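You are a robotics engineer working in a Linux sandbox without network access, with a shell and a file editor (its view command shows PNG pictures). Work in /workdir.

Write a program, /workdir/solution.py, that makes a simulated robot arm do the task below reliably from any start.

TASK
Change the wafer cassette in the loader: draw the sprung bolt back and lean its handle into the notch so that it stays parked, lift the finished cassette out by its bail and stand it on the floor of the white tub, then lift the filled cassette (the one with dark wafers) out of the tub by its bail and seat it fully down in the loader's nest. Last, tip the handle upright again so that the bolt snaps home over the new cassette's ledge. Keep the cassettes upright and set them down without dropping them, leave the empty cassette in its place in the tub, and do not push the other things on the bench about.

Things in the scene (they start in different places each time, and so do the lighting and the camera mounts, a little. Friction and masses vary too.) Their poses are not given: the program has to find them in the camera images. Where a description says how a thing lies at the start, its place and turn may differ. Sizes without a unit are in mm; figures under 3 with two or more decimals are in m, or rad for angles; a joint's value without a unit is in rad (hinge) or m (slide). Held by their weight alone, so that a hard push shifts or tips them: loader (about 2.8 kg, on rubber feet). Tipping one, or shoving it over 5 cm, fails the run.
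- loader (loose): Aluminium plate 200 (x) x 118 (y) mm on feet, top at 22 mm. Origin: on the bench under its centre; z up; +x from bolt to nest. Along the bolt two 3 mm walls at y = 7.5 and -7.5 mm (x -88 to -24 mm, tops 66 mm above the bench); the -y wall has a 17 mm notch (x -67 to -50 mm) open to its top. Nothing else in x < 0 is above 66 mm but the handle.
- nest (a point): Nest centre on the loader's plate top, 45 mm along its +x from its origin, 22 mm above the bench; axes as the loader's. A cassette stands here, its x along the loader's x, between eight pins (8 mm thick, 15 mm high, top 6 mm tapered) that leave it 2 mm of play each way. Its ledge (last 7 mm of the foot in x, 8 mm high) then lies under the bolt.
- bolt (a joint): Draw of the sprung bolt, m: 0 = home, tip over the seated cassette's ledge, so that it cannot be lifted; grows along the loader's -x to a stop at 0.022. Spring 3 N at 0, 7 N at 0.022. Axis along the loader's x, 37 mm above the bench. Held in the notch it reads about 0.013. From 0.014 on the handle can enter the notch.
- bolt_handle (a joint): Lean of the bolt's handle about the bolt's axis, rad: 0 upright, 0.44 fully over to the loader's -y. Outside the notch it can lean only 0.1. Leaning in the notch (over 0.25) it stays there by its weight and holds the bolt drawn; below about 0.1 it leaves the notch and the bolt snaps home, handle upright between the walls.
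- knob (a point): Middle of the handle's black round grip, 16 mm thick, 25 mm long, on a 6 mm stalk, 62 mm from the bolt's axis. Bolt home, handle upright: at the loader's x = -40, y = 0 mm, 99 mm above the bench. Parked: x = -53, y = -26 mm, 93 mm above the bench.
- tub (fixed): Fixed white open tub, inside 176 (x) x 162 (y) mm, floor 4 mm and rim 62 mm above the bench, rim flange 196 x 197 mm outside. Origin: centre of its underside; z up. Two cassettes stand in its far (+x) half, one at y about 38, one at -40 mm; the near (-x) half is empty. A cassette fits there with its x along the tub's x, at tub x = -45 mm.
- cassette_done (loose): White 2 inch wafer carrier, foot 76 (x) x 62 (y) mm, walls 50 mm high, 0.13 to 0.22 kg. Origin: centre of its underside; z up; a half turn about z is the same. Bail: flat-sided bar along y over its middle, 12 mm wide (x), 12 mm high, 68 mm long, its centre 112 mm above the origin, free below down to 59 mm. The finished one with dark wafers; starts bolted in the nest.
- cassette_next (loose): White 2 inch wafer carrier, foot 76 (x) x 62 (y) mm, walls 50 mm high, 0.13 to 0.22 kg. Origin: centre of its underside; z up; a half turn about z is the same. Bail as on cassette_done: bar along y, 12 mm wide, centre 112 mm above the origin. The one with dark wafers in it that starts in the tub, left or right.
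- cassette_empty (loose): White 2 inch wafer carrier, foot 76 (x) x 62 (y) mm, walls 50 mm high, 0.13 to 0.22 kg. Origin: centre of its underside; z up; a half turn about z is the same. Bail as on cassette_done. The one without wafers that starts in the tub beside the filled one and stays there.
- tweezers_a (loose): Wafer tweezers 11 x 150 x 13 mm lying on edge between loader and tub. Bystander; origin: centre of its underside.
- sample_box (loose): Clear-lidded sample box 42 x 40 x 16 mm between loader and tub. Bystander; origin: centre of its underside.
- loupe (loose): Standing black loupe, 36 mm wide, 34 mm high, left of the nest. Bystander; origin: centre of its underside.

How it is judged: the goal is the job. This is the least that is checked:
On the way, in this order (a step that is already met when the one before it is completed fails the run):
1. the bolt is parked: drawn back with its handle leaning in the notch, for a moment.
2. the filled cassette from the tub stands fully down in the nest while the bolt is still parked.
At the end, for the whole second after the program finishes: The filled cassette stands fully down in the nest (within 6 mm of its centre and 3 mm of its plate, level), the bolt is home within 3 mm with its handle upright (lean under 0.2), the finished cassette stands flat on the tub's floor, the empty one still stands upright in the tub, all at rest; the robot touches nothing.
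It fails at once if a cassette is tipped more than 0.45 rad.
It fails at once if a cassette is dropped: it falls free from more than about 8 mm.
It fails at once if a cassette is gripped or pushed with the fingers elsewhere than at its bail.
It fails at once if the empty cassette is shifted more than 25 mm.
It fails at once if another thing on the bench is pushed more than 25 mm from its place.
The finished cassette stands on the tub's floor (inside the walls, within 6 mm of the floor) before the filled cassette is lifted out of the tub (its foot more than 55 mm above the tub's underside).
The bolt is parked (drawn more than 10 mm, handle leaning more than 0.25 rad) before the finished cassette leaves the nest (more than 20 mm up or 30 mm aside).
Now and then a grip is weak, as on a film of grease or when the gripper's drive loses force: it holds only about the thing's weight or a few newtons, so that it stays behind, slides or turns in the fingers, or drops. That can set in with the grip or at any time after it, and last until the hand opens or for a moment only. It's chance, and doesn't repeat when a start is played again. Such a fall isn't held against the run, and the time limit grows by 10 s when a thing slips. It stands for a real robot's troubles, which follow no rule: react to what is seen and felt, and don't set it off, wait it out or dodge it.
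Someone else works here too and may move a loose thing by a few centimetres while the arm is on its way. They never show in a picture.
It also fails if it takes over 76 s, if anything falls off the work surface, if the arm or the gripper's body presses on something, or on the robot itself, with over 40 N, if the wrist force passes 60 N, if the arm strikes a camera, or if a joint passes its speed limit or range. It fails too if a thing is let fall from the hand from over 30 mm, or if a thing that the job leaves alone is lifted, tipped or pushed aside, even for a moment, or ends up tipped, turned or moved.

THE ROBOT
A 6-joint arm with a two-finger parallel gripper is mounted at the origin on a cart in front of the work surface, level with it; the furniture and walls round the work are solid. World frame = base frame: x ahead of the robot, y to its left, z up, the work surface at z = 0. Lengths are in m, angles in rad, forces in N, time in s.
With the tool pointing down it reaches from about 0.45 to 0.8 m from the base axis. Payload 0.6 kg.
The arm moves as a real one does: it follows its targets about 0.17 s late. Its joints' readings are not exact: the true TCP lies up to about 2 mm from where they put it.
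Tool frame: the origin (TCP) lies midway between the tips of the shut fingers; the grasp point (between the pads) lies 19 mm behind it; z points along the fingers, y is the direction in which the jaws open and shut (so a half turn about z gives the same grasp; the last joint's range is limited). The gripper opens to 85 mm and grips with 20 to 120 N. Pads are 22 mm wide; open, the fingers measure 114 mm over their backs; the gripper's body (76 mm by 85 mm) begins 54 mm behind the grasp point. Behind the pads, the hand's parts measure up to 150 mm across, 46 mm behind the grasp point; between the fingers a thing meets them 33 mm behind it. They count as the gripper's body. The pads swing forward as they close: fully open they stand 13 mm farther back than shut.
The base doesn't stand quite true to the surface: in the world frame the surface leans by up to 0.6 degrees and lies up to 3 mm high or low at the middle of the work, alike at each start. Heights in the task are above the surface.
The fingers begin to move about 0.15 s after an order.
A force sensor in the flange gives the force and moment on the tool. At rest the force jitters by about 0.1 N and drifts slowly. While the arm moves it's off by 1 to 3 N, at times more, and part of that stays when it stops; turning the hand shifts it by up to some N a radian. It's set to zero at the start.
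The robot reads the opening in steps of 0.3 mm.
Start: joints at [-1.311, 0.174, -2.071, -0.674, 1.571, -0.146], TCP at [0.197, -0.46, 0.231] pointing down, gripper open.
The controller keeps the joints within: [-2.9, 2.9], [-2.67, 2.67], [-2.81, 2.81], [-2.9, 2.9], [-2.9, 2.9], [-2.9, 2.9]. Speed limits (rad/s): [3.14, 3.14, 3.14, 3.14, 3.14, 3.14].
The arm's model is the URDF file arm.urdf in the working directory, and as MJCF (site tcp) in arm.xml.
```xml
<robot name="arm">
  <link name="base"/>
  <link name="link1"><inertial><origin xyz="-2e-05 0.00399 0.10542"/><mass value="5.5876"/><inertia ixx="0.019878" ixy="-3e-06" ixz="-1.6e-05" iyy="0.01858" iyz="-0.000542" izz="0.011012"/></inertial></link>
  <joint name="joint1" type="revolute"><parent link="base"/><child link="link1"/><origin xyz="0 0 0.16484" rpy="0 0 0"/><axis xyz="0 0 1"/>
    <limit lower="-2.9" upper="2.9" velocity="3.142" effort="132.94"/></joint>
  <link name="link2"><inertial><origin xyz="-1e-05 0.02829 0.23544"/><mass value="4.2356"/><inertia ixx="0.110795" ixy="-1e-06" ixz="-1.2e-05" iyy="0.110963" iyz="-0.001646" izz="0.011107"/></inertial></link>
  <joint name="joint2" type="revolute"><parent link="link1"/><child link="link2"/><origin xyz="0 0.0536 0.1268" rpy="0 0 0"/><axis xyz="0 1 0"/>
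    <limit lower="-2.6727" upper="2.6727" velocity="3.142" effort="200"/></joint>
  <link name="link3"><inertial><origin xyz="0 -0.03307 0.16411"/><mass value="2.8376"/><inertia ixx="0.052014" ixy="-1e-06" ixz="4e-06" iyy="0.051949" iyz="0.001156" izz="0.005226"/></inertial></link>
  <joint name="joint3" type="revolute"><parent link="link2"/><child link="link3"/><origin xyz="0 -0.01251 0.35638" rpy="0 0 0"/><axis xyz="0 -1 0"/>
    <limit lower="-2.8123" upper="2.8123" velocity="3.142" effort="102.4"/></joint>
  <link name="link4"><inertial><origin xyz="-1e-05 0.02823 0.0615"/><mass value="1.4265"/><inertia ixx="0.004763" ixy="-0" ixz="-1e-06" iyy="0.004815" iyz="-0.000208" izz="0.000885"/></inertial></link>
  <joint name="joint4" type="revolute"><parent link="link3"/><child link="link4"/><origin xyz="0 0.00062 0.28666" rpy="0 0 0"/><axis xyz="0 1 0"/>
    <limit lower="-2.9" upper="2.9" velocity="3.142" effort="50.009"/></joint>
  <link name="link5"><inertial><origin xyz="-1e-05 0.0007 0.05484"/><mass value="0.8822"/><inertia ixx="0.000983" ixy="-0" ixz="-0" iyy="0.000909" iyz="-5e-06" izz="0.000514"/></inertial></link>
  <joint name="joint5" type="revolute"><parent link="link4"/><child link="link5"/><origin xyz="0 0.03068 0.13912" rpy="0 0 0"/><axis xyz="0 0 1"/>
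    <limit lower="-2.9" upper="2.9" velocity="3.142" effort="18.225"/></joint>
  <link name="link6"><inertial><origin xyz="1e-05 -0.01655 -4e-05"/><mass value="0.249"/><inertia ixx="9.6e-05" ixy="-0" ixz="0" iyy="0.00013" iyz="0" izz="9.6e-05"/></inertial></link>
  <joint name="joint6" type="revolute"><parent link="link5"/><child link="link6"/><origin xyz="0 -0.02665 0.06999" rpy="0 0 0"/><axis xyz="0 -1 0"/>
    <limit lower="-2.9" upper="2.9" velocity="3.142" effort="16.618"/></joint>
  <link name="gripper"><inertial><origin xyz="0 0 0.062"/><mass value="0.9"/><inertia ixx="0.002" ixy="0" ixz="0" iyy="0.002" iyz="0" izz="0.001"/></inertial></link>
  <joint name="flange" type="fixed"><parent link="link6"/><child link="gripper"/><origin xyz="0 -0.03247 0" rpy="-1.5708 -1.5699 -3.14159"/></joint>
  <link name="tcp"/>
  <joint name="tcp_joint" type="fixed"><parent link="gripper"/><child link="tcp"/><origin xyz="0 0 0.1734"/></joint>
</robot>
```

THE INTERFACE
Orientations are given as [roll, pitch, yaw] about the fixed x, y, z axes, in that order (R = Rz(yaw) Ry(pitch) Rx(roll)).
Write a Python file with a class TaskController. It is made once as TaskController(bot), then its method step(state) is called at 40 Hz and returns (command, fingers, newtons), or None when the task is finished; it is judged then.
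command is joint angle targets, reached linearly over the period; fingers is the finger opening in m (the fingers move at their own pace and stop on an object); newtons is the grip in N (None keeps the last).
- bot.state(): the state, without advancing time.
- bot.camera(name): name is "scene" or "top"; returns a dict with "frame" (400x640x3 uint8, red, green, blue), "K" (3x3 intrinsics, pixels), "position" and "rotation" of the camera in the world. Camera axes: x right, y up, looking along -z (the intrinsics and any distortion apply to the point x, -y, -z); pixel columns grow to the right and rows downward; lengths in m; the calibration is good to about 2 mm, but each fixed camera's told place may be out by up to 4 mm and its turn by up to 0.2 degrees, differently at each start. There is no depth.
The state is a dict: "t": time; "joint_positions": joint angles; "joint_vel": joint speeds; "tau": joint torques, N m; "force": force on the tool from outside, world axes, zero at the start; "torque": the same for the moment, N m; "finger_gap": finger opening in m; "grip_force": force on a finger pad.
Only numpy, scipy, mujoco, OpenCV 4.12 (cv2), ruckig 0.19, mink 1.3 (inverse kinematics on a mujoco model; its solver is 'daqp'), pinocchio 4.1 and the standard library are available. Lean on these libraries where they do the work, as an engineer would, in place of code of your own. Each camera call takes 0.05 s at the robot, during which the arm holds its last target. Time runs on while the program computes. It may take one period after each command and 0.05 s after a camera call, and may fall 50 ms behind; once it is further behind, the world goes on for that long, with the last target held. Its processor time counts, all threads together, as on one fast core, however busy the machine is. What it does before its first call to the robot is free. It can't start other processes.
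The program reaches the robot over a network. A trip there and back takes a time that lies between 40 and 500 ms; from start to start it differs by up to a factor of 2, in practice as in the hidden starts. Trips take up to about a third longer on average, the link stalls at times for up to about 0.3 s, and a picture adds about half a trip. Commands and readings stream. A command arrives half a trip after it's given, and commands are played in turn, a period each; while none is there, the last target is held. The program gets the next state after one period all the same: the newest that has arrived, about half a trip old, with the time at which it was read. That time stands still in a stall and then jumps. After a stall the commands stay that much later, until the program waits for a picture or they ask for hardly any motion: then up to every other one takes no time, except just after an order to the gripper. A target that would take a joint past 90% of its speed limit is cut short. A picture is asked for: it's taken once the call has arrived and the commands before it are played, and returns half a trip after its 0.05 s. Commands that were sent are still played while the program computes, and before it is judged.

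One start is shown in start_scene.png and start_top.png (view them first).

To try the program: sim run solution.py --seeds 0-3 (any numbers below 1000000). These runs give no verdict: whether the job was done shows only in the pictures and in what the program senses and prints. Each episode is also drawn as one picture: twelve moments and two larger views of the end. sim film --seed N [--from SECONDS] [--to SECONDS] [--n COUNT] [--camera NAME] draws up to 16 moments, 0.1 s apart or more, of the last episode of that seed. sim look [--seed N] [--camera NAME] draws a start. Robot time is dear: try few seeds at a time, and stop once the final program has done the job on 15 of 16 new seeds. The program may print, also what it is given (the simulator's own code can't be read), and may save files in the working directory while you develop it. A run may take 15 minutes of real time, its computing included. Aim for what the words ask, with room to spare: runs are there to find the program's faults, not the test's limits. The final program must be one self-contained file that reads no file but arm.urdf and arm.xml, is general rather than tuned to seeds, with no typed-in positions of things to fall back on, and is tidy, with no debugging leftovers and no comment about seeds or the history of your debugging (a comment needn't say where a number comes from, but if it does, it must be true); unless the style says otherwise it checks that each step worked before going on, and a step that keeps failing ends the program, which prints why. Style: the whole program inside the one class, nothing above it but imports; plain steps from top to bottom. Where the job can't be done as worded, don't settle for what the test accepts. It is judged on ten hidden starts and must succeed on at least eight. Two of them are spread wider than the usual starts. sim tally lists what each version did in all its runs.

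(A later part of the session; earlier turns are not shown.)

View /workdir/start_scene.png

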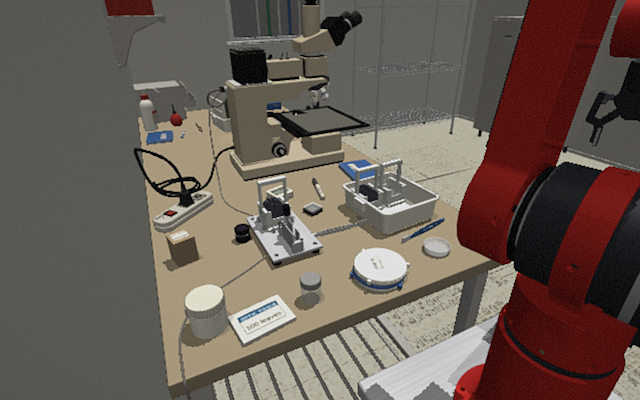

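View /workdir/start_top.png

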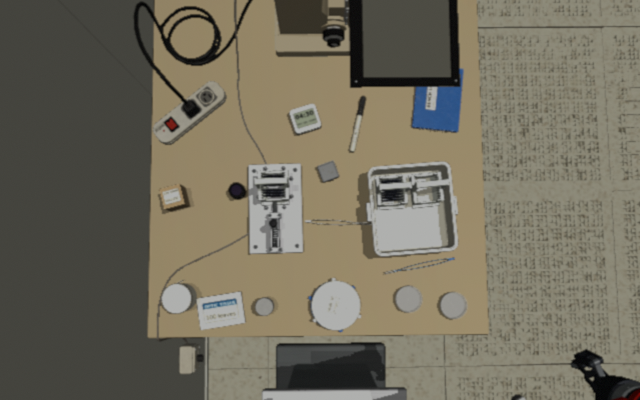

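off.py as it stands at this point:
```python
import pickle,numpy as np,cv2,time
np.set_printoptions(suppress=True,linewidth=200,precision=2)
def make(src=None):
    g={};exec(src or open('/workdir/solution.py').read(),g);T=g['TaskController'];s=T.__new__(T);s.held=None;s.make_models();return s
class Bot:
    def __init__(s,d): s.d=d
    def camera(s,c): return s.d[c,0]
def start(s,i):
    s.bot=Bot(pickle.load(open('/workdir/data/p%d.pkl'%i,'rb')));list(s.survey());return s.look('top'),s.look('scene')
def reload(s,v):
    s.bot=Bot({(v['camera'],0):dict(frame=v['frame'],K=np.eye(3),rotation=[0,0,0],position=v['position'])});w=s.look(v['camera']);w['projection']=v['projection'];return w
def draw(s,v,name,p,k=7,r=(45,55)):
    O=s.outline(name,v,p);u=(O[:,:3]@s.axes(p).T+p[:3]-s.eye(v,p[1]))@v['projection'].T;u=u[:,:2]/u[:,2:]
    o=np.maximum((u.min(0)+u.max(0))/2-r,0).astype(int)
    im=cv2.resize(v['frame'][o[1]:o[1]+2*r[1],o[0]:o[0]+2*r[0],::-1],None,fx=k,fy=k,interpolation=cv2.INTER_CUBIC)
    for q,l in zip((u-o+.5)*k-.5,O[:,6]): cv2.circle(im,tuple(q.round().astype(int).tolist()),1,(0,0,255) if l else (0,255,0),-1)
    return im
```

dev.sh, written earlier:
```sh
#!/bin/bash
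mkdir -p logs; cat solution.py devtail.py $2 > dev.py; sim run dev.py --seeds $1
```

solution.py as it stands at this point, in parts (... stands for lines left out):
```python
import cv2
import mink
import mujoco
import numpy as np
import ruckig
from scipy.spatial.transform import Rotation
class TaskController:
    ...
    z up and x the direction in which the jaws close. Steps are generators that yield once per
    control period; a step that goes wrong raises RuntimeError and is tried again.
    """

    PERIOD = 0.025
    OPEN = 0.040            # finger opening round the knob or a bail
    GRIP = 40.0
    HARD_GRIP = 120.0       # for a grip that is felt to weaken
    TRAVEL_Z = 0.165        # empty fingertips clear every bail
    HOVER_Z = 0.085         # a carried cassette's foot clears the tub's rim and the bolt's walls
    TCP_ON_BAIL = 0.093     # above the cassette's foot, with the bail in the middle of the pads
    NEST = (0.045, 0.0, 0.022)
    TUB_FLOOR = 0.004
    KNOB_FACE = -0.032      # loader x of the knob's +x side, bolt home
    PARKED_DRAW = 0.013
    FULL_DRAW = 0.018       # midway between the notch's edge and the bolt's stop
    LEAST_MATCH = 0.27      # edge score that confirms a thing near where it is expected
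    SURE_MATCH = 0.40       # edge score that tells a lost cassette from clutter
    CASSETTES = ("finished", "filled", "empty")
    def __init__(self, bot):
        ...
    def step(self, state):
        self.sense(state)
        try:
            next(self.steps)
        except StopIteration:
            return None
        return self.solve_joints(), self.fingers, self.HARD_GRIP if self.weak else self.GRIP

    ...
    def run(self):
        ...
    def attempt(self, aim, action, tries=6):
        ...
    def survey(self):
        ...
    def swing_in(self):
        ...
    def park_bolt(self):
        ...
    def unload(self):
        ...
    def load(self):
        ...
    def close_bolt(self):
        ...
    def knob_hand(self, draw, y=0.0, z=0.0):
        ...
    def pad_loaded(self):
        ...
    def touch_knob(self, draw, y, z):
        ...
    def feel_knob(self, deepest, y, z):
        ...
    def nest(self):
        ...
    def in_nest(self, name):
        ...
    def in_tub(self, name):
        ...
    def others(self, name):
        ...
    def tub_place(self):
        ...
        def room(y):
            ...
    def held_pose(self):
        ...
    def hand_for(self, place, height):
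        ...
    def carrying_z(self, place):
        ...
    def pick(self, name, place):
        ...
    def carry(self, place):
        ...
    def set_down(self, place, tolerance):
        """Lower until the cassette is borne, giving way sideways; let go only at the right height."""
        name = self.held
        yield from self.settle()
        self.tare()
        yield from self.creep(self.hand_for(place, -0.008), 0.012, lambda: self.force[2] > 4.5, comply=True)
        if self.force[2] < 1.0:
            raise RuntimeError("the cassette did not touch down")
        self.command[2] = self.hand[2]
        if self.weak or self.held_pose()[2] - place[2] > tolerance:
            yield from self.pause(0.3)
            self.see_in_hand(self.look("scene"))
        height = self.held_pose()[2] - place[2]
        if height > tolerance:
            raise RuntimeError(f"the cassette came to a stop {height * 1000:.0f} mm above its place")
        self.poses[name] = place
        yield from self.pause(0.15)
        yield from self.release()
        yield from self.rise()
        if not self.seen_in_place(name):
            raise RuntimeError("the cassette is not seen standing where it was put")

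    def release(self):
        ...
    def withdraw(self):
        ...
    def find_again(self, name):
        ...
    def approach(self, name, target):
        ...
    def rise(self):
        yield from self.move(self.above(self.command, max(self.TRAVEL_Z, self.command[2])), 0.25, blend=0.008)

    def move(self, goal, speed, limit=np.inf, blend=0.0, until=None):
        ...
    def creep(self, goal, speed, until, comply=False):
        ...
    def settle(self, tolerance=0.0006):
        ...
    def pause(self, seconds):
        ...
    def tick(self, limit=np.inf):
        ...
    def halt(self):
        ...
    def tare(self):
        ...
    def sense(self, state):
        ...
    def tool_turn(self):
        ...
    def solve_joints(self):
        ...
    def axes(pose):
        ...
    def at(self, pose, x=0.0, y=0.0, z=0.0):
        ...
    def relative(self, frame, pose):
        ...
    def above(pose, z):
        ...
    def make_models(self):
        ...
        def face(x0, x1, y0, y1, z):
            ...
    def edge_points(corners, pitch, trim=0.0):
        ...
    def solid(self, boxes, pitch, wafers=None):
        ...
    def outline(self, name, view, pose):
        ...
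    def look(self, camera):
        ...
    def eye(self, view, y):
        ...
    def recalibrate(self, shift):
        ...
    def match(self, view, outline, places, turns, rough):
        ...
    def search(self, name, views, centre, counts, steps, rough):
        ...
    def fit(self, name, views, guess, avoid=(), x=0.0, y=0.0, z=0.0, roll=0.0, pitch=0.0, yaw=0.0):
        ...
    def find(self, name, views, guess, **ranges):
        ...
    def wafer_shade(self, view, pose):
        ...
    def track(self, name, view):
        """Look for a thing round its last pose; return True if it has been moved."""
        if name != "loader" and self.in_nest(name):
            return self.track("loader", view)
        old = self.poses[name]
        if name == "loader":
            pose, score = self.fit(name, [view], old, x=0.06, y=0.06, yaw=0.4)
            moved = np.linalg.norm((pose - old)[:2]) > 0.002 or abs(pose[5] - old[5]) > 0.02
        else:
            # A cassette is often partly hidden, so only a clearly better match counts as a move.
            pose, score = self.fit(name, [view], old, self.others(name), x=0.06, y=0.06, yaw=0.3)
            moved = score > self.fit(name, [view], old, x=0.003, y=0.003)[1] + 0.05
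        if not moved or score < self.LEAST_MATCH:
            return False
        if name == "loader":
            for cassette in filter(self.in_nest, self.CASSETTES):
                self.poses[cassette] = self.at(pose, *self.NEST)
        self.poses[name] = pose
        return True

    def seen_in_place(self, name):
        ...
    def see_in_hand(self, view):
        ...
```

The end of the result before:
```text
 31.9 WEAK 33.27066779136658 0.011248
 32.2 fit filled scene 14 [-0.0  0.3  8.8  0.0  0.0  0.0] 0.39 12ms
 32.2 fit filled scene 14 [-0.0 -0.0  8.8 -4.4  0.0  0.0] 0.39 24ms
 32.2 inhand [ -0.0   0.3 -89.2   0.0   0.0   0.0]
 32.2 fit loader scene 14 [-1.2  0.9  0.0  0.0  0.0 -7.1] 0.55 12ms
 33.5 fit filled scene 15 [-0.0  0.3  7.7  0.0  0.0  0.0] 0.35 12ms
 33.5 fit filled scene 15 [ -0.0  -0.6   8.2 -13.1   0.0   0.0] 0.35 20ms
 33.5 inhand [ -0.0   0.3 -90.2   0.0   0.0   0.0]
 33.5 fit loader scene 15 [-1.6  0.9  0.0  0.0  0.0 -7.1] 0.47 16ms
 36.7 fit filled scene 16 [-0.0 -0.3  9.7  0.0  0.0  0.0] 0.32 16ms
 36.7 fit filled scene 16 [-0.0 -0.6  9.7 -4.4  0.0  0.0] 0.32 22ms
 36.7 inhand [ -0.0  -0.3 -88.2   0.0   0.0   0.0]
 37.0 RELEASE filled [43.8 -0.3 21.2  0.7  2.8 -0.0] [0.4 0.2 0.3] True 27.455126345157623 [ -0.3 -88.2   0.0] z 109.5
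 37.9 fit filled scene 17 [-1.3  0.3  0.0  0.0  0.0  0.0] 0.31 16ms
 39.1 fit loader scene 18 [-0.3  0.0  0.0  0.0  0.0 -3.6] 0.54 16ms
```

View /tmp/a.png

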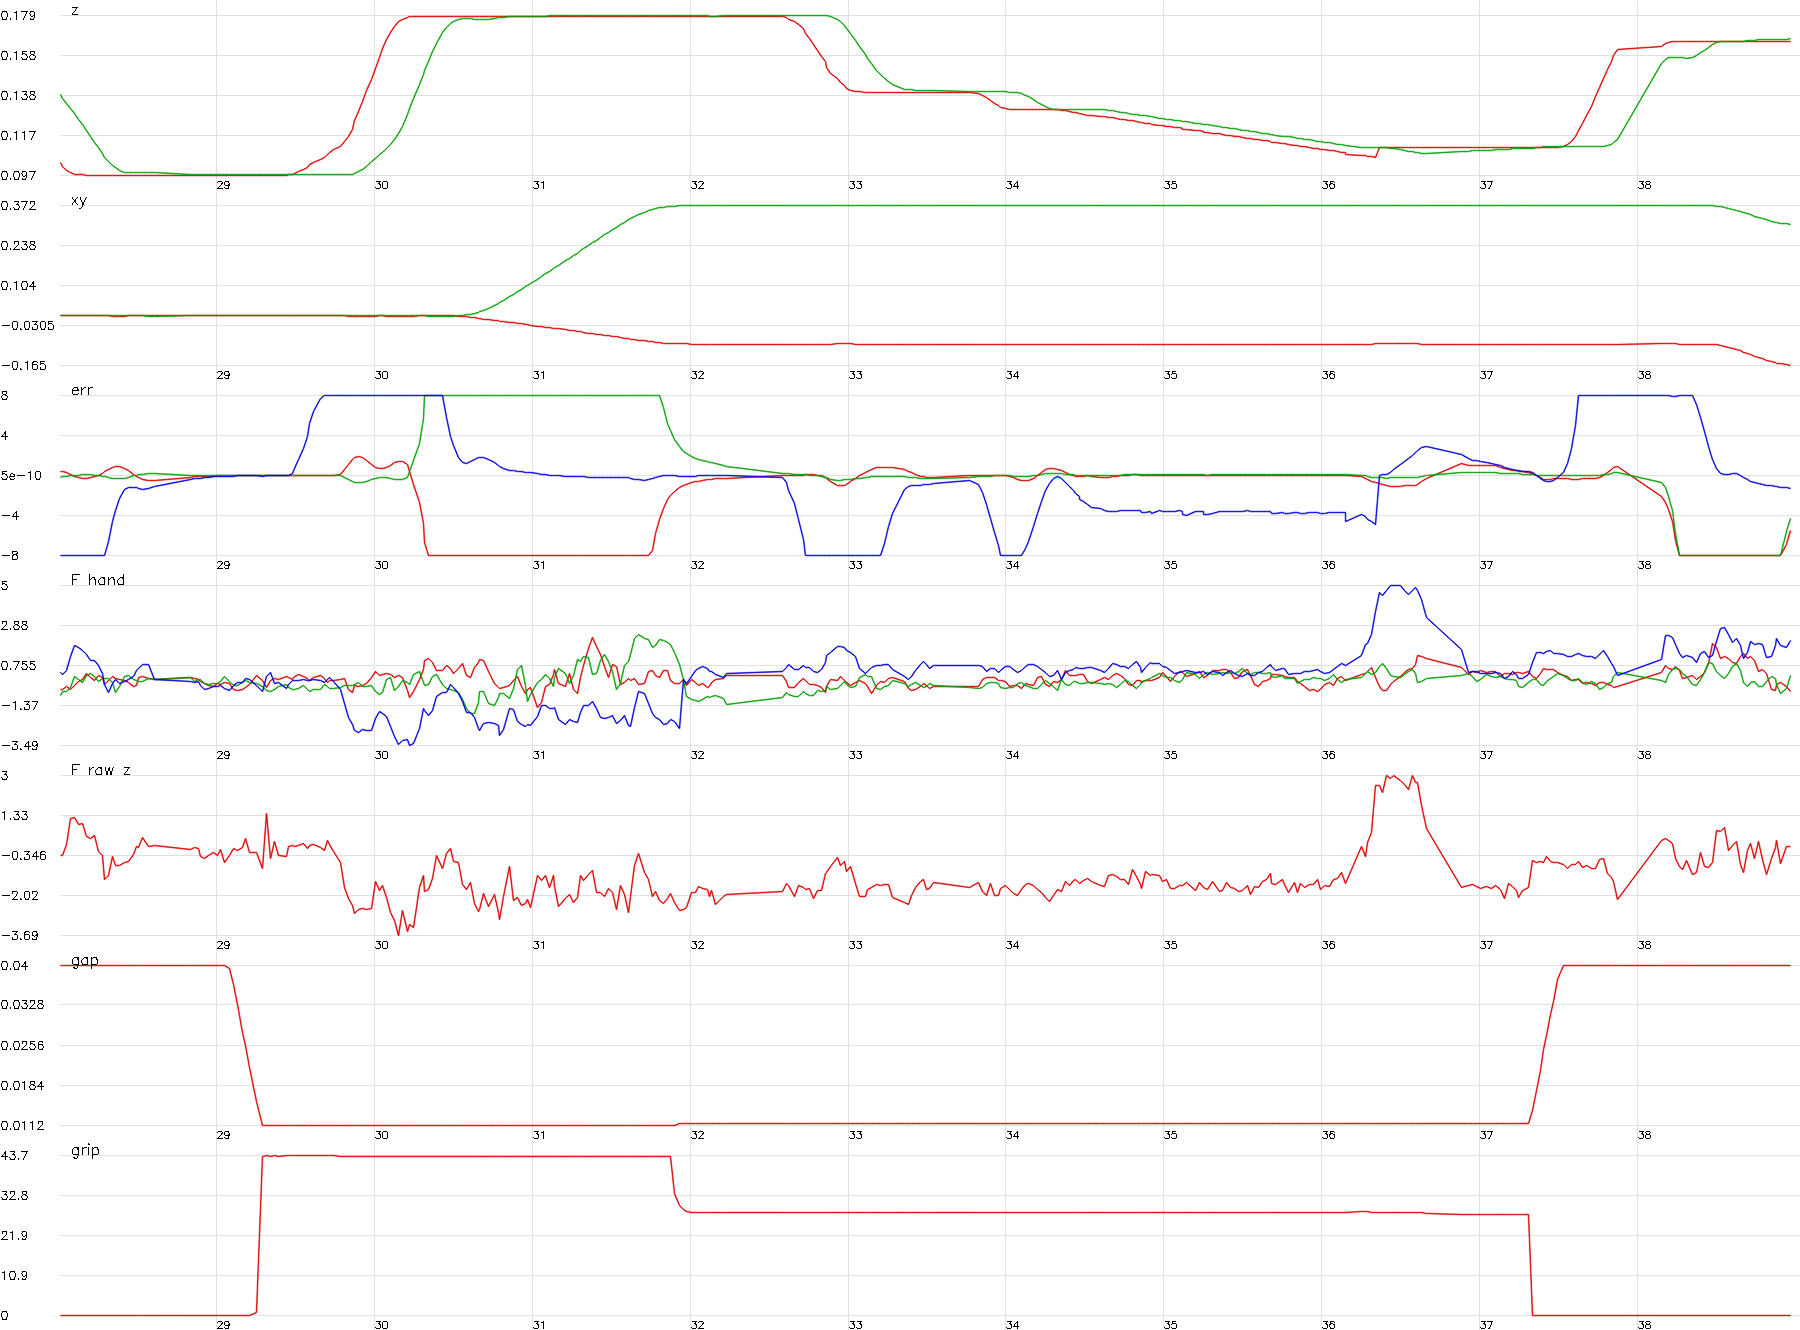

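```bash
cd /workdir; python - <<'E'
s=open('solution.py').read()
s=s.replace("    HARD_GRIP = 120.0       # for a grip that is felt to weaken\n","").replace("self.HARD_GRIP if self.weak else self.GRIP","self.GRIP")
s=s.replace("        self.command[2] = self.hand[2]\n","        if not self.weak:       # easing off would lift a cassette that has slid up the pads\n            self.command[2] = self.hand[2]\n")
s=s.replace("> 0.002 or abs(pose[5] - old[5]) > 0.02","> 0.004 or abs(pose[5] - old[5]) > 0.03")
s=s.replace("max(self.TRAVEL_Z, self.command[2])), 0.25, blend=0.008)","max(self.TRAVEL_Z, self.command[2])), 0.25)")
open('solution.py','w').write(s)
E
cat > t8.py <<'E'
from off import *
s=make()
for i in range(16):
    V=start(s,i);o=[]
    for n in('finished','filled'):
        g=s.at(s.poses[n],.03,-.04)*(1,1,0,0,0,1)+(0,0,.02,0,0,.2)
        p,a=s.fit(n,V,g,s.others(n),x=.09,y=.09,z=.02,yaw=.6);p,b=s.fit(n,V,p,x=.01,y=.01,z=.008,roll=.35,pitch=.35,yaw=.05)
        o+=['%.2f %.2f'%(a,b),(s.relative(s.poses[n],p)*1e3).round()]
    print(i,*o)
E
python t8.py; sed -n 1,330p solution.py
```

```text
0 0.47 0.48 [  3.   0.  -0.   4. -31. -33.] 0.50 0.51 [  1.  -2.   1. -31. -13.  -2.]
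1 0.54 0.54 [  0.  -0.   0. -18.  -9.   5.] 0.55 0.56 [  2.  -3.   1. -35. -26.  13.]
2 0.55 0.55 [  0.  -0.  -1. -18.  -9.   5.] 0.53 0.53 [  1.  -2.   1. -18. -18.  -2.]
3 0.56 0.56 [ -1.  -0.  -0. -13.  -4.  20.] 0.56 0.57 [  1.  -2.   1. -35. -22.  -2.]
4 0.54 0.54 [  0.  -0.  -0. -18.   0. -18.] 0.51 0.52 [  1.  -2.   1. -31. -13.   5.]
5 0.55 0.55 [  1.  -0.  -1. -13. -18. -17.] 0.50 0.51 [  1.  -2.   3. -35. -22.   5.]
6 0.51 0.52 [  1.   1.  -0.  13. -22. -17.] 0.52 0.53 [  2.  -1.   2. -22. -26.  13.]
7 0.52 0.52 [  1.  -0.   1. -18. -13.  42.] 0.55 0.55 [  2.  -1.   2. -18. -26.  -2.]
8 0.54 0.54 [  2.   1.  -1.   9. -22.   5.] 0.51 0.54 [  4.  -2.   2. -35. -48.  -3.]
9 0.49 0.49 [  0.  -1.  -1. -22.  -4.  13.] 0.51 0.52 [  1.  -1.   0. -18. -18.  -3.]
10 0.54 0.54 [  1.   0.  -1.   0. -18.  13.] 0.55 0.56 [  1.  -1.   0. -18. -13. -10.]
11 0.56 0.56 [  1.  -0.  -1.  -4. -18.  20.] 0.57 0.57 [  1.  -1.   0. -22. -18.   5.]
12 0.49 0.50 [  3.   1.  -2.   4. -31.   5.] 0.48 0.49 [  2.  -1.   1. -13. -31.  -2.]
13 0.51 0.51 [  0.   1.  -1.   9. -13. -10.] 0.57 0.59 [  3.  -2.   1. -31. -35.  13.]
14 0.57 0.57 [-1.  1.  1.  0.  0. 20.] 0.56 0.56 [  1.  -0.   2. -13. -13. -10.]
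15 0.52 0.53 [  1.  -1.   0. -13. -22. -17.] 0.51 0.52 [  3.  -1.   0. -22. -31.   5.]
import cv2
import mink
import mujoco
import numpy as np
import ruckig
from scipy.spatial.transform import Rotation


class TaskController:
    """Changes the wafer cassette in the loader.

    A pose is (x, y, z, roll, pitch, yaw) in the world. The hand's pose is that of its TCP, with
    z up and x the direction in which the jaws close. Steps are generators that yield once per
    control period; a step that goes wrong raises RuntimeError and is tried again.
    """

    PERIOD = 0.025
    OPEN = 0.040            # finger opening round the knob or a bail
    GRIP = 40.0
    TRAVEL_Z = 0.165        # empty fingertips clear every bail
    HOVER_Z = 0.085         # a carried cassette's foot clears the tub's rim and the bolt's walls
    TCP_ON_BAIL = 0.093     # above the cassette's foot, with the bail in the middle of the pads
    NEST = (0.045, 0.0, 0.022)
    TUB_FLOOR = 0.004
    KNOB_FACE = -0.032      # loader x of the knob's +x side, bolt home
    PARKED_DRAW = 0.013
    FULL_DRAW = 0.018       # midway between the notch's edge and the bolt's stop
    LEAST_MATCH = 0.27      # edge score that confirms a thing near where it is expected
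    SURE_MATCH = 0.40       # edge score that tells a lost cassette from clutter
    CASSETTES = ("finished", "filled", "empty")

    def __init__(self, bot):
        self.bot = bot
        self.make_models()
        model = mujoco.MjModel.from_xml_path("arm.xml")
        self.planned = mink.Configuration(model)
        self.measured = mink.Configuration(model)
        self.tcp_task = mink.FrameTask("tcp", "site", position_cost=1.0, orientation_cost=1.0)
        self.ruckig = ruckig.Ruckig(6, self.PERIOD)
        self.motion = ruckig.InputParameter(6)
        self.motion.synchronization = ruckig.Synchronization.Phase
        self.jaw_turn = np.pi / 2
        self.fingers = self.OPEN
        self.held = None        # name of the cassette in the hand
        self.in_hand = None     # its pose relative to the hand
        self.weak = False       # the present grip has lost force
        self.forces = []
        self.force_zero = np.zeros(3)
        self.sense(bot.state())
        self.planned.update(self.state["joint_positions"])
        self.halt()
        self.steps = self.run()

    def step(self, state):
        self.sense(state)
        try:
            next(self.steps)
        except StopIteration:
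            return None
        return self.solve_joints(), self.fingers, self.GRIP

    # ---------------------------------------------------------------- the job

    def run(self):
        try:
            yield from self.attempt("find the things on the bench", self.survey)
            yield from self.swing_in()
            yield from self.attempt("park the bolt", self.park_bolt)
            yield from self.attempt("stand the finished cassette in the tub", self.unload)
            yield from self.attempt("seat the filled cassette in the nest", self.load)
            yield from self.attempt("send the bolt home", self.close_bolt)
            print("Cassette changed.")
        except RuntimeError as error:
            print(f"Stopped: {error}")

    def attempt(self, aim, action, tries=6):
        for failures in range(tries):
            self.failures = failures
            try:
                yield from action()
                return
            except RuntimeError as error:
                print(f"{self.state['t']:.1f} s, trying to {aim}: {error}")
            yield from self.withdraw()
        raise RuntimeError(f"could not {aim} in {tries} tries")

    def survey(self):
        """Find everything from above, then tie both cameras to what was found."""
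        yield
        self.stations = (-1.0, 1.0)
        self.bias = {"top": np.zeros((2, 3)), "scene": np.zeros((2, 3))}
        top, scene = self.look("top"), self.look("scene")
        mid_reach = np.array([0.58, 0, 0, 0, 0, 0])
        tub = self.find("tub", [top], mid_reach, x=0.2, y=0.4, yaw=0.75)
        loader = self.find("loader", [top], mid_reach, x=0.2, y=0.4, yaw=1.4)
        pair = [self.find("empty", [top], self.at(tub, 0.04, y, self.TUB_FLOOR), x=0.02, y=0.015, yaw=0.15)
                for y in (0.038, -0.04)]
        mismatch = np.array([(pose - self.find(name, [scene], pose, x=0.025, y=0.025))[:3]
                             for name, pose in (("tub", tub), ("loader", loader))])
        self.stations = (tub[1], loader[1])
        self.bias["scene"] = mismatch

        shades = [self.wafer_shade(scene, pose) for pose in pair]
        if min(shades) > 0.8 * max(shades):
            raise RuntimeError("cannot tell the filled cassette from the empty one")
        self.poses = {"tub": tub, "loader": loader, "finished": self.at(loader, *self.NEST),
                      "filled": pair[np.argmin(shades)], "empty": pair[np.argmax(shades)]}

        # Across its line of sight the scene camera is as good as the top one: split the difference.
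        across = np.cross(loader[:3] - scene["position"], (0, 0, 1))
        self.recalibrate(-across * (across @ mismatch[1]) / (across @ across) / 2)

    def swing_in(self):
        """Go round the base to the bench, on the half turn of the hand that suits the last joint."""
        loader, tub = self.poses["loader"], self.poses["tub"]
        twists = [pose[5] - np.arctan2(pose[1], pose[0]) for pose in (loader, tub)]
        self.jaw_turn = np.pi / 2 if sum(twists) < -0.26 else -np.pi / 2
        self.sense(self.state)
        self.halt()
        via = self.above((self.command + loader) / 2, self.command[2])
        via[:2] *= 0.55 / np.linalg.norm(via[:2])
        yield from self.move(via, 0.5, blend=0.2)

    def park_bolt(self):
        """One pad draws the knob and drags it into the notch; it slides before it can tip the loader."""
        yield from self.touch_knob(0.0, 0.0, 0.0)
        yield from self.move(self.knob_hand(self.FULL_DRAW), 0.03, limit=16)
        yield from self.settle()
        yield from self.move(self.knob_hand(self.FULL_DRAW, -0.031, -0.006), 0.04, limit=18)
        yield from self.settle()
        yield from self.move(self.knob_hand(0.005, -0.029, -0.006), 0.03, limit=18)
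        yield from self.settle()
        if self.pad_loaded():
            yield from self.move(self.knob_hand(-0.008, -0.01), 0.03, limit=18)
            raise RuntimeError("the handle did not stay in the notch")
        yield from self.rise()

    def unload(self):
        if self.failures and not self.held:
            yield from self.find_again("finished")
            if self.in_tub("finished"):
                return
        if not self.held:
            top = self.look("top")
            self.track("empty", top)
            self.track("filled", top)
            yield from self.pick("finished", self.tub_place())
        yield from self.carry(self.tub_place())
        scene = self.look("scene")
        self.see_in_hand(scene)
        self.track("filled", scene)
        place = self.tub_place()
        yield from self.carry(place)
        yield from self.move(self.hand_for(place, 0.010), 0.12, limit=8)
        yield from self.set_down(place, 0.006)

    def load(self):
        if self.failures and not self.held:
            yield from self.find_again("filled")
            if self.in_nest("filled"):
                return
        if not self.held:
            yield from self.pick("filled", self.nest())
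        yield from self.carry(self.nest())
        for height, speed in ((0.028, 0.12), (0.018, 0.06)):
            scene = self.look("scene")
            self.see_in_hand(scene)
            if self.track("loader", scene):
                yield from self.carry(self.nest())
            yield from self.move(self.hand_for(self.nest(), height), speed, limit=8)
            yield from self.settle()
        yield from self.set_down(self.nest(), 0.004)

    def close_bolt(self):
        """Draw the knob off the notch's edge, drag it upright and let the spring follow the pad home."""
        yield from self.touch_knob(self.PARKED_DRAW, -0.026, -0.006)
        yield from self.move(self.knob_hand(self.FULL_DRAW, -0.026, -0.006), 0.03, limit=16)
        yield from self.settle()
        yield from self.move(self.knob_hand(self.FULL_DRAW, 0.004), 0.04, limit=18)
        yield from self.settle()
        yield from self.move(self.knob_hand(-0.006, 0.002), 0.035, limit=18)
        yield from self.settle()
        draw = yield from self.feel_knob(self.FULL_DRAW, 0.002, 0.0)
        yield from self.move(self.knob_hand(-0.008), 0.04, limit=18)
        if draw > 0.0025:
            raise RuntimeError(f"the bolt stopped {draw * 1000:.0f} mm short of home")
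        yield from self.rise()
        yield from self.settle()

    # ---------------------------------------------------------------- the knob

    def knob_hand(self, draw, y=0.0, z=0.0):
        """Hand pose that puts the +x pad against the knob when the bolt is drawn by so much."""
        return self.at(self.poses["loader"], self.KNOB_FACE - draw - self.OPEN / 2, y, 0.086 + z)

    def pad_loaded(self):
        return self.state["grip_force"] > 0.6

    def touch_knob(self, draw, y, z):
        """Straddle the knob and feel for it; where it is met corrects the cameras."""
        yield from self.approach("loader", lambda: self.knob_hand(draw - 0.012, y, z))
        error = (yield from self.feel_knob(draw + 0.014, y, z)) - draw
        self.recalibrate(-error * self.axes(self.poses["loader"])[:, 0])

    def feel_knob(self, deepest, y, z):
        """Move the pad along the bolt until it meets the knob; return the bolt's draw there."""
        self.tare()
        for _ in range(4):
            if not (yield from self.creep(self.knob_hand(deepest, y, z), 0.015, self.pad_loaded)):
                raise RuntimeError("the pad did not meet the knob")
            draw = -self.relative(self.knob_hand(0.0), self.hand)[0]
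            if self.reading_gap < 0.07:     # a stall of the link would hide the moment of contact
                return draw
            yield from self.move(self.knob_hand(draw - 0.009, y, z), 0.04, limit=18)
            yield from self.settle()
        raise RuntimeError("the link stalled at every touch of the knob")

    # ---------------------------------------------------------------- the cassettes

    def nest(self):
        return self.at(self.poses["loader"], *self.NEST)

    def in_nest(self, name):
        offset = self.relative(self.nest(), self.poses[name])
        return np.abs(offset[:3]).max() < 0.005 and not offset[3:5].any()

    def in_tub(self, name):
        offset = self.relative(self.poses["tub"], self.poses[name])
        return np.abs(offset[:2]).max() < 0.06 and offset[2] < self.TUB_FLOOR + 0.005 and not offset[3:5].any()

    def others(self, name):
        """Poses of the other cassettes that stand about."""
        return [self.poses[other] for other in self.CASSETTES if other not in (name, self.held)]

    def tub_place(self):
        """The spot in the tub's near half that is clearest of the other two cassettes."""
        others = [self.relative(self.poses["tub"], pose) for pose in self.others("finished")]

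        def room(y):
            return min(0.005, *(max(other[0] - 0.034, abs(other[1] - y) - 0.068) for other in others))

        y = max((-0.036, -0.042, 0.042), key=room)
        if room(y) < 0:
            raise RuntimeError("there is no room in the tub")
        return self.at(self.poses["tub"], -0.042, y, self.TUB_FLOOR)

    def held_pose(self):
        return self.at(self.hand, *self.in_hand[:3]) + np.r_[0, 0, 0, self.in_hand[3:]]

    def hand_for(self, place, height):
        """Hand pose that holds the cassette upright, so high above a place."""
        return self.at(self.at(place, z=height) - np.r_[0, 0, 0, self.in_hand[3:]], *-self.in_hand[:3])

    def carrying_z(self, place):
        """The lowest hand height at which the held cassette clears the bails and the knob on its way."""
        start = self.held_pose()
        tops = [self.at(pose, 0, y, 0.118) for pose in self.others(self.held) for y in (-0.034, 0, 0.034)]
        tops.append(self.at(self.poses["loader"], -0.053, -0.026, 0.108))
        foot_z = self.HOVER_Z
        for pose in np.linspace(start, place, 25):
            if np.linalg.norm((pose - start)[:2]) > 0.025:
                for top in tops:
                    if np.all(np.abs(self.relative(pose, top)[:2]) < (0.062, 0.058)):
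                        foot_z = max(foot_z, top[2] + 0.02)
        return foot_z - self.in_hand[2]

    def pick(self, name, place):
        """Grip a cassette by its bail and lift it; if the grip weakens on the way up, put it back."""
        yield from self.approach(name, lambda: self.at(self.poses[name], z=self.TCP_ON_BAIL))
        self.fingers = 0.0
        for _ in range(50):
            yield
            if self.state["finger_gap"] < 0.016:
                break
        yield from self.pause(0.2)
        if not 0.008 < self.state["finger_gap"] < 0.016:
            raise RuntimeError("the fingers did not close on the bail")
        self.held, self.in_hand = name, np.array([0, 0, -self.TCP_ON_BAIL, 0, 0, 0])
        start = self.command.copy()
        for z, speed in ((start[2] + 0.018, 0.05), (self.carrying_z(place), 0.25)):
            if (yield from self.move(self.above(start, z), speed, limit=20, blend=0.008, until=lambda: self.weak)):
                yield from self.move(self.above(start, min(start[2] + 0.02, self.command[2])), 0.15, limit=20)
                yield from self.creep(start, 0.025, lambda: self.force[2] > 4.0, comply=True)
                self.held = None
                raise RuntimeError("the grip went weak, so the cassette was put back")

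    def carry(self, place):
        """Take the held cassette, as low as is safe, to hover over a place."""
        hover = self.hand_for(place, self.HOVER_Z - place[2])
        if np.linalg.norm((hover - self.command)[:2]) > 0.012:
            z = self.carrying_z(place)
            yield from self.move(self.above(self.command, z), 0.25, limit=20, blend=0.008)
            yield from self.move(self.above(hover, z), 0.35, limit=20)
            yield from self.settle(0.003)
            self.tare()
        yield from self.move(hover, 0.2, limit=10)
        yield from self.settle(0.001)

    def set_down(self, place, tolerance):
        """Lower until the cassette is borne, giving way sideways; let go only at the right height."""
        name = self.held
        yield from self.settle()
        self.tare()
        yield from self.creep(self.hand_for(place, -0.008), 0.012, lambda: self.force[2] > 4.5, comply=True)
        if self.force[2] < 1.0:
            raise RuntimeError("the cassette did not touch down")
        if not self.weak:       # easing off would lift a cassette that has slid up the pads
            self.command[2] = self.hand[2]
        if self.weak or self.held_pose()[2] - place[2] > tolerance:
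            yield from self.pause(0.3)
            self.see_in_hand(self.look("scene"))
        height = self.held_pose()[2] - place[2]
        if height > tolerance:
            raise RuntimeError(f"the cassette came to a stop {height * 1000:.0f} mm above its place")
        self.poses[name] = place
        yield from self.pause(0.15)
        yield from self.release()
        yield from self.rise()
        if not self.seen_in_place(name):
            raise RuntimeError("the cassette is not seen standing where it was put")

    def release(self):
        self.held, self.weak, self.fingers = None, False, self.OPEN
        for _ in range(60):
            if self.state["finger_gap"] > self.OPEN - 0.008:
                return
            yield
        raise RuntimeError("the fingers did not open")

    def withdraw(self):
```

```bash
cd /workdir; python - <<'E'
s=open('solution.py').read()
s=s.replace('''0.04, limit=18)
        yield from self.settle()
        yield from self.move(self.knob_hand(0.005''','''0.04, limit=18)
        yield from self.settle()
        if not self.pad_loaded():
            raise RuntimeError("the pad slid off the knob")
        yield from self.move(self.knob_hand(0.005''')
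s=s.replace('''        self.jaw_turn = np.pi / 2
        self.fingers''','''        self.jaw_turn = np.pi / 2   # tool yaw minus hand yaw
        self.fingers''')
s=s.replace('''        self.stations = (-1.0, 1.0)
''','''        self.stations = (-1.0, 1.0)     # y of the tub and of the loader, where each camera's bias is known
''')
open('solution.py','w').write(s)
E
sed -n '330,$p' solution.py | awk 'length>120'; sim run solution.py --seeds 100-107
```

```text
seed 100: ran (43.14 s, 0.56 s of it while the program computed)
  peaks (forces smoothed over 0.04 s; joint_speed as a share of its limit): {'wrist_N': 10.57, 'joint_speed': 0.42}
  printed:
    Cassette changed.
seed 101: ran (41.68 s, 0.47 s of it while the program computed)
  peaks (forces smoothed over 0.04 s; joint_speed as a share of its limit): {'wrist_N': 10.81, 'joint_speed': 0.46}
  printed:
    Cassette changed.
seed 102: ran (40.82 s, 0.48 s of it while the program computed)
  peaks (forces smoothed over 0.04 s; joint_speed as a share of its limit): {'wrist_N': 9.41, 'joint_speed': 0.32}
  printed:
    Cassette changed.
seed 103: ran (42.9 s, 0.48 s of it while the program computed)
  peaks (forces smoothed over 0.04 s; joint_speed as a share of its limit): {'wrist_N': 8.94, 'joint_speed': 0.42}
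  printed:
    Cassette changed.
seed 104: ran (41.28 s, 0.54 s of it while the program computed)
  peaks (forces smoothed over 0.04 s; joint_speed as a share of its limit): {'wrist_N': 9.54, 'joint_speed': 0.42}
  printed:
    Cassette changed.
seed 105: ran (50.02 s, 0.44 s of it while the program computed)
  peaks (forces smoothed over 0.04 s; joint_speed as a share of its limit): {'wrist_N': 12.91, 'joint_speed': 0.49}
  printed:
    26.5 s, trying to seat the filled cassette in the nest: the grip went weak, so the cassette was put back
    Cassette changed.
seed 106: ran (42.28 s, 0.45 s of it while the program computed)
  peaks (forces smoothed over 0.04 s; joint_speed as a share of its limit): {'wrist_N': 8.99, 'joint_speed': 0.47}
  printed:
    Cassette changed.
seed 107: ran (42.82 s, 0.62 s of it while the program computed)
  peaks (forces smoothed over 0.04 s; joint_speed as a share of its limit): {'wrist_N': 10.28, 'joint_speed': 0.53}
  printed:
    Cassette changed.
seed 100 drawn, picture: /workdir/pics/film_55_100.png
seed 101 drawn, picture: /workdir/pics/film_55_101.png
seed 102 drawn, picture: /workdir/pics/film_55_102.png
seed 103 drawn, picture: /workdir/pics/film_55_103.png
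seed 104 drawn, picture: /workdir/pics/film_55_104.png
seed 105 drawn, picture: /workdir/pics/film_55_105.png
seed 106 drawn, picture: /workdir/pics/film_55_106.png
seed 107 drawn, picture: /workdir/pics/film_55_107.png
8 run
```

```bash
cd /workdir; sim run solution.py --seeds 108-115 | grep -v drawn; python - <<'E'
import cv2,numpy as np,glob
for k,fn in ((100,'a'),(108,'b')):
    r=[]
    for i in range(k,k+8):
        im=cv2.imread(sorted(glob.glob('pics/film_*_%d.png'%i))[-1])
        t=cv2.resize(np.hstack([im[810:1010,130:500],im[810:1010,740:1060]]),None,fx=1.4,fy=1.4,interpolation=cv2.INTER_CUBIC);cv2.putText(t,str(i),(5,20),0,.7,(0,255,255),2);r.append(t)
    cv2.imwrite('/tmp/%s.png'%fn,np.vstack([np.hstack(r[i:i+2]) for i in (0,2,4,6)]))
E
sim tally
```

View /tmp/a.png

View /tmp/b.png

```text
seed 108: ran (42.73 s, 0.56 s of it while the program computed)
  peaks (forces smoothed over 0.04 s; joint_speed as a share of its limit): {'wrist_N': 10.75, 'joint_speed': 0.53}
  printed:
    Cassette changed.
seed 109: ran (47.08 s, 0.41 s of it while the program computed)
  peaks (forces smoothed over 0.04 s; joint_speed as a share of its limit): {'wrist_N': 12.37, 'joint_speed': 0.34}
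  printed:
    14.0 s, trying to stand the finished cassette in the tub: the grip went weak, so the cassette was put back
    Cassette changed.
seed 110: ran (44.87 s, 0.51 s of it while the program computed)
  peaks (forces smoothed over 0.04 s; joint_speed as a share of its limit): {'wrist_N': 15.01, 'joint_speed': 0.53}
  printed:
    Cassette changed.
seed 111: ran (44.16 s, 0.53 s of it while the program computed)
  peaks (forces smoothed over 0.04 s; joint_speed as a share of its limit): {'wrist_N': 12.37, 'joint_speed': 0.42}
  printed:
    Cassette changed.
seed 112: ran (41.81 s, 0.48 s of it while the program computed)
  peaks (forces smoothed over 0.04 s; joint_speed as a share of its limit): {'wrist_N': 12.75, 'joint_speed': 0.54}
  printed:
    Cassette changed.
seed 113: ran (41.63 s, 0.33 s of it while the program computed)
  peaks (forces smoothed over 0.04 s; joint_speed as a share of its limit): {'wrist_N': 10.81, 'joint_speed': 0.45}
  printed:
    Cassette changed.
seed 114: ran (43.29 s, 0.6 s of it while the program computed)
  peaks (forces smoothed over 0.04 s; joint_speed as a share of its limit): {'wrist_N': 13.93, 'joint_speed': 0.41}
  printed:
    Cassette changed.
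seed 115: ran (42.43 s, 0.48 s of it while the program computed)
  peaks (forces smoothed over 0.04 s; joint_speed as a share of its limit): {'wrist_N': 11.37, 'joint_speed': 0.41}
  printed:
    Cassette changed.
8 run
version 1, probe.py: 4 runs, on seeds 0-3; peak wrist force 1 N, highest fall 0 mm, largest shift of a thing to be left alone 0 mm
version 2, probe2.py: 1 runs, on seeds 4; peak wrist force 2 N, highest fall 0 mm, largest shift of a thing to be left alone 0 mm
version 3, probe.py: 12 runs, on seeds 10-21; peak wrist force 0 N, highest fall 0 mm, largest shift of a thing to be left alone 0 mm
version 4, dev.py: 1 runs, on seeds 1; peak wrist force 8 N, highest fall 0 mm, largest shift of a thing to be left alone 0 mm
version 5, dev.py: 1 runs, on seeds 0; peak wrist force 10 N, highest fall 0 mm, largest shift of a thing to be left alone 0 mm
version 6, dev.py: 8 runs, on seeds 1-8; peak wrist force 11 N, highest fall 5 mm, largest shift of a thing to be left alone 0 mm
version 7, dev.py: 8 runs, on seeds 22-29; peak wrist force 12 N, highest fall 0 mm, largest shift of a thing to be left alone 0 mm
version 8, dev.py: 4 runs, on seeds 30-33; peak wrist force 37 N, highest fall 88 mm, largest shift of a thing to be left alone 10 mm
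version 9, dev.py: 8 runs, on seeds 40-47; peak wrist force 14 N, highest fall 0 mm, largest shift of a thing to be left alone 0 mm
version 10, solution.py as it stands: 16 runs, on seeds 100-115; peak wrist force 15 N, highest fall 0 mm, largest shift of a thing to be left alone 0 mm
```

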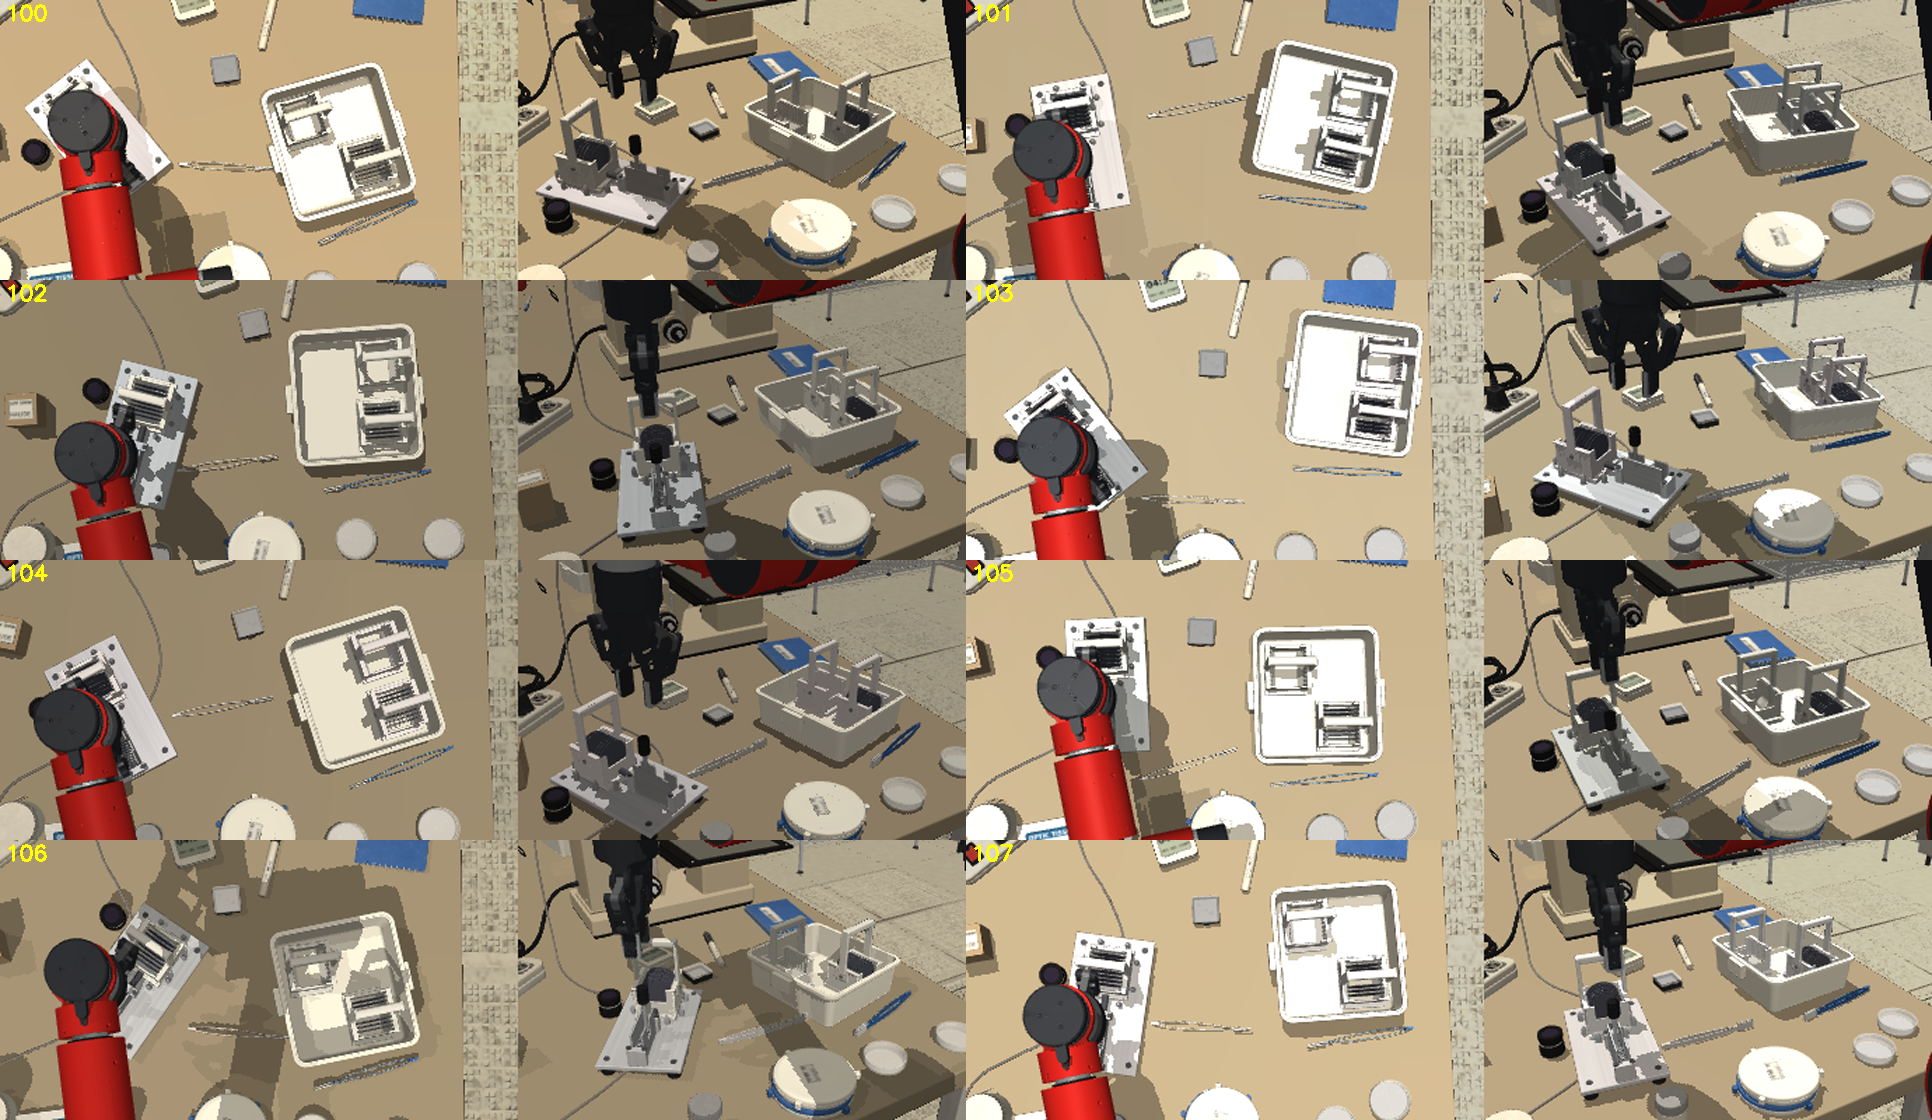

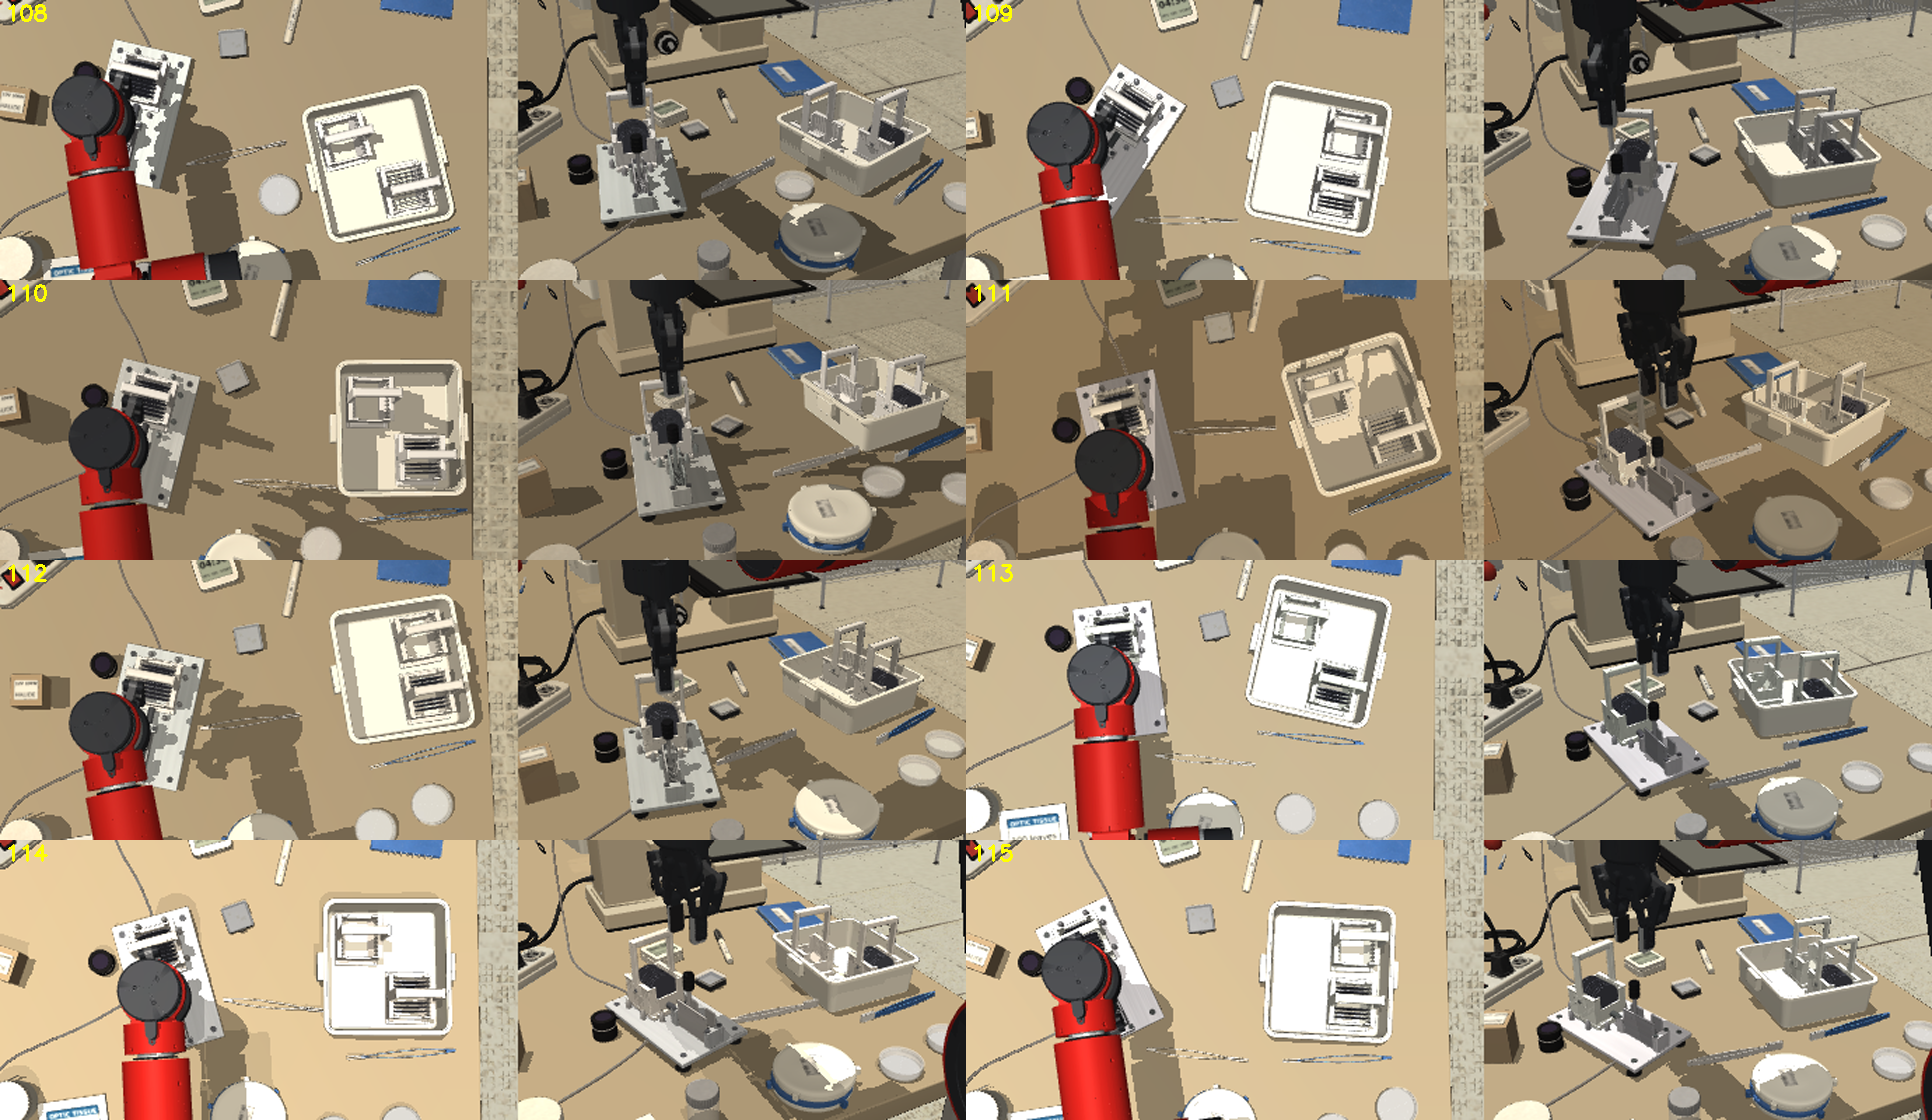

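```bash
cd /workdir; mkdir -p dev && mv probe*.py dev.py dev.sh devtail.py inj.py off.py show.py t[0-9].py v1.py m.pkl data logs dev/; rm -rf __pycache__; ls; sim tally | tail -1
```

```text
arm.urdf
arm.xml
dev
pics
solution.py
start_scene.png
start_top.png
version 10, solution.py as it stands: 16 runs, on seeds 100-115; peak wrist force 15 N, highest fall 0 mm, largest shift of a thing to be left alone 0 mm
```

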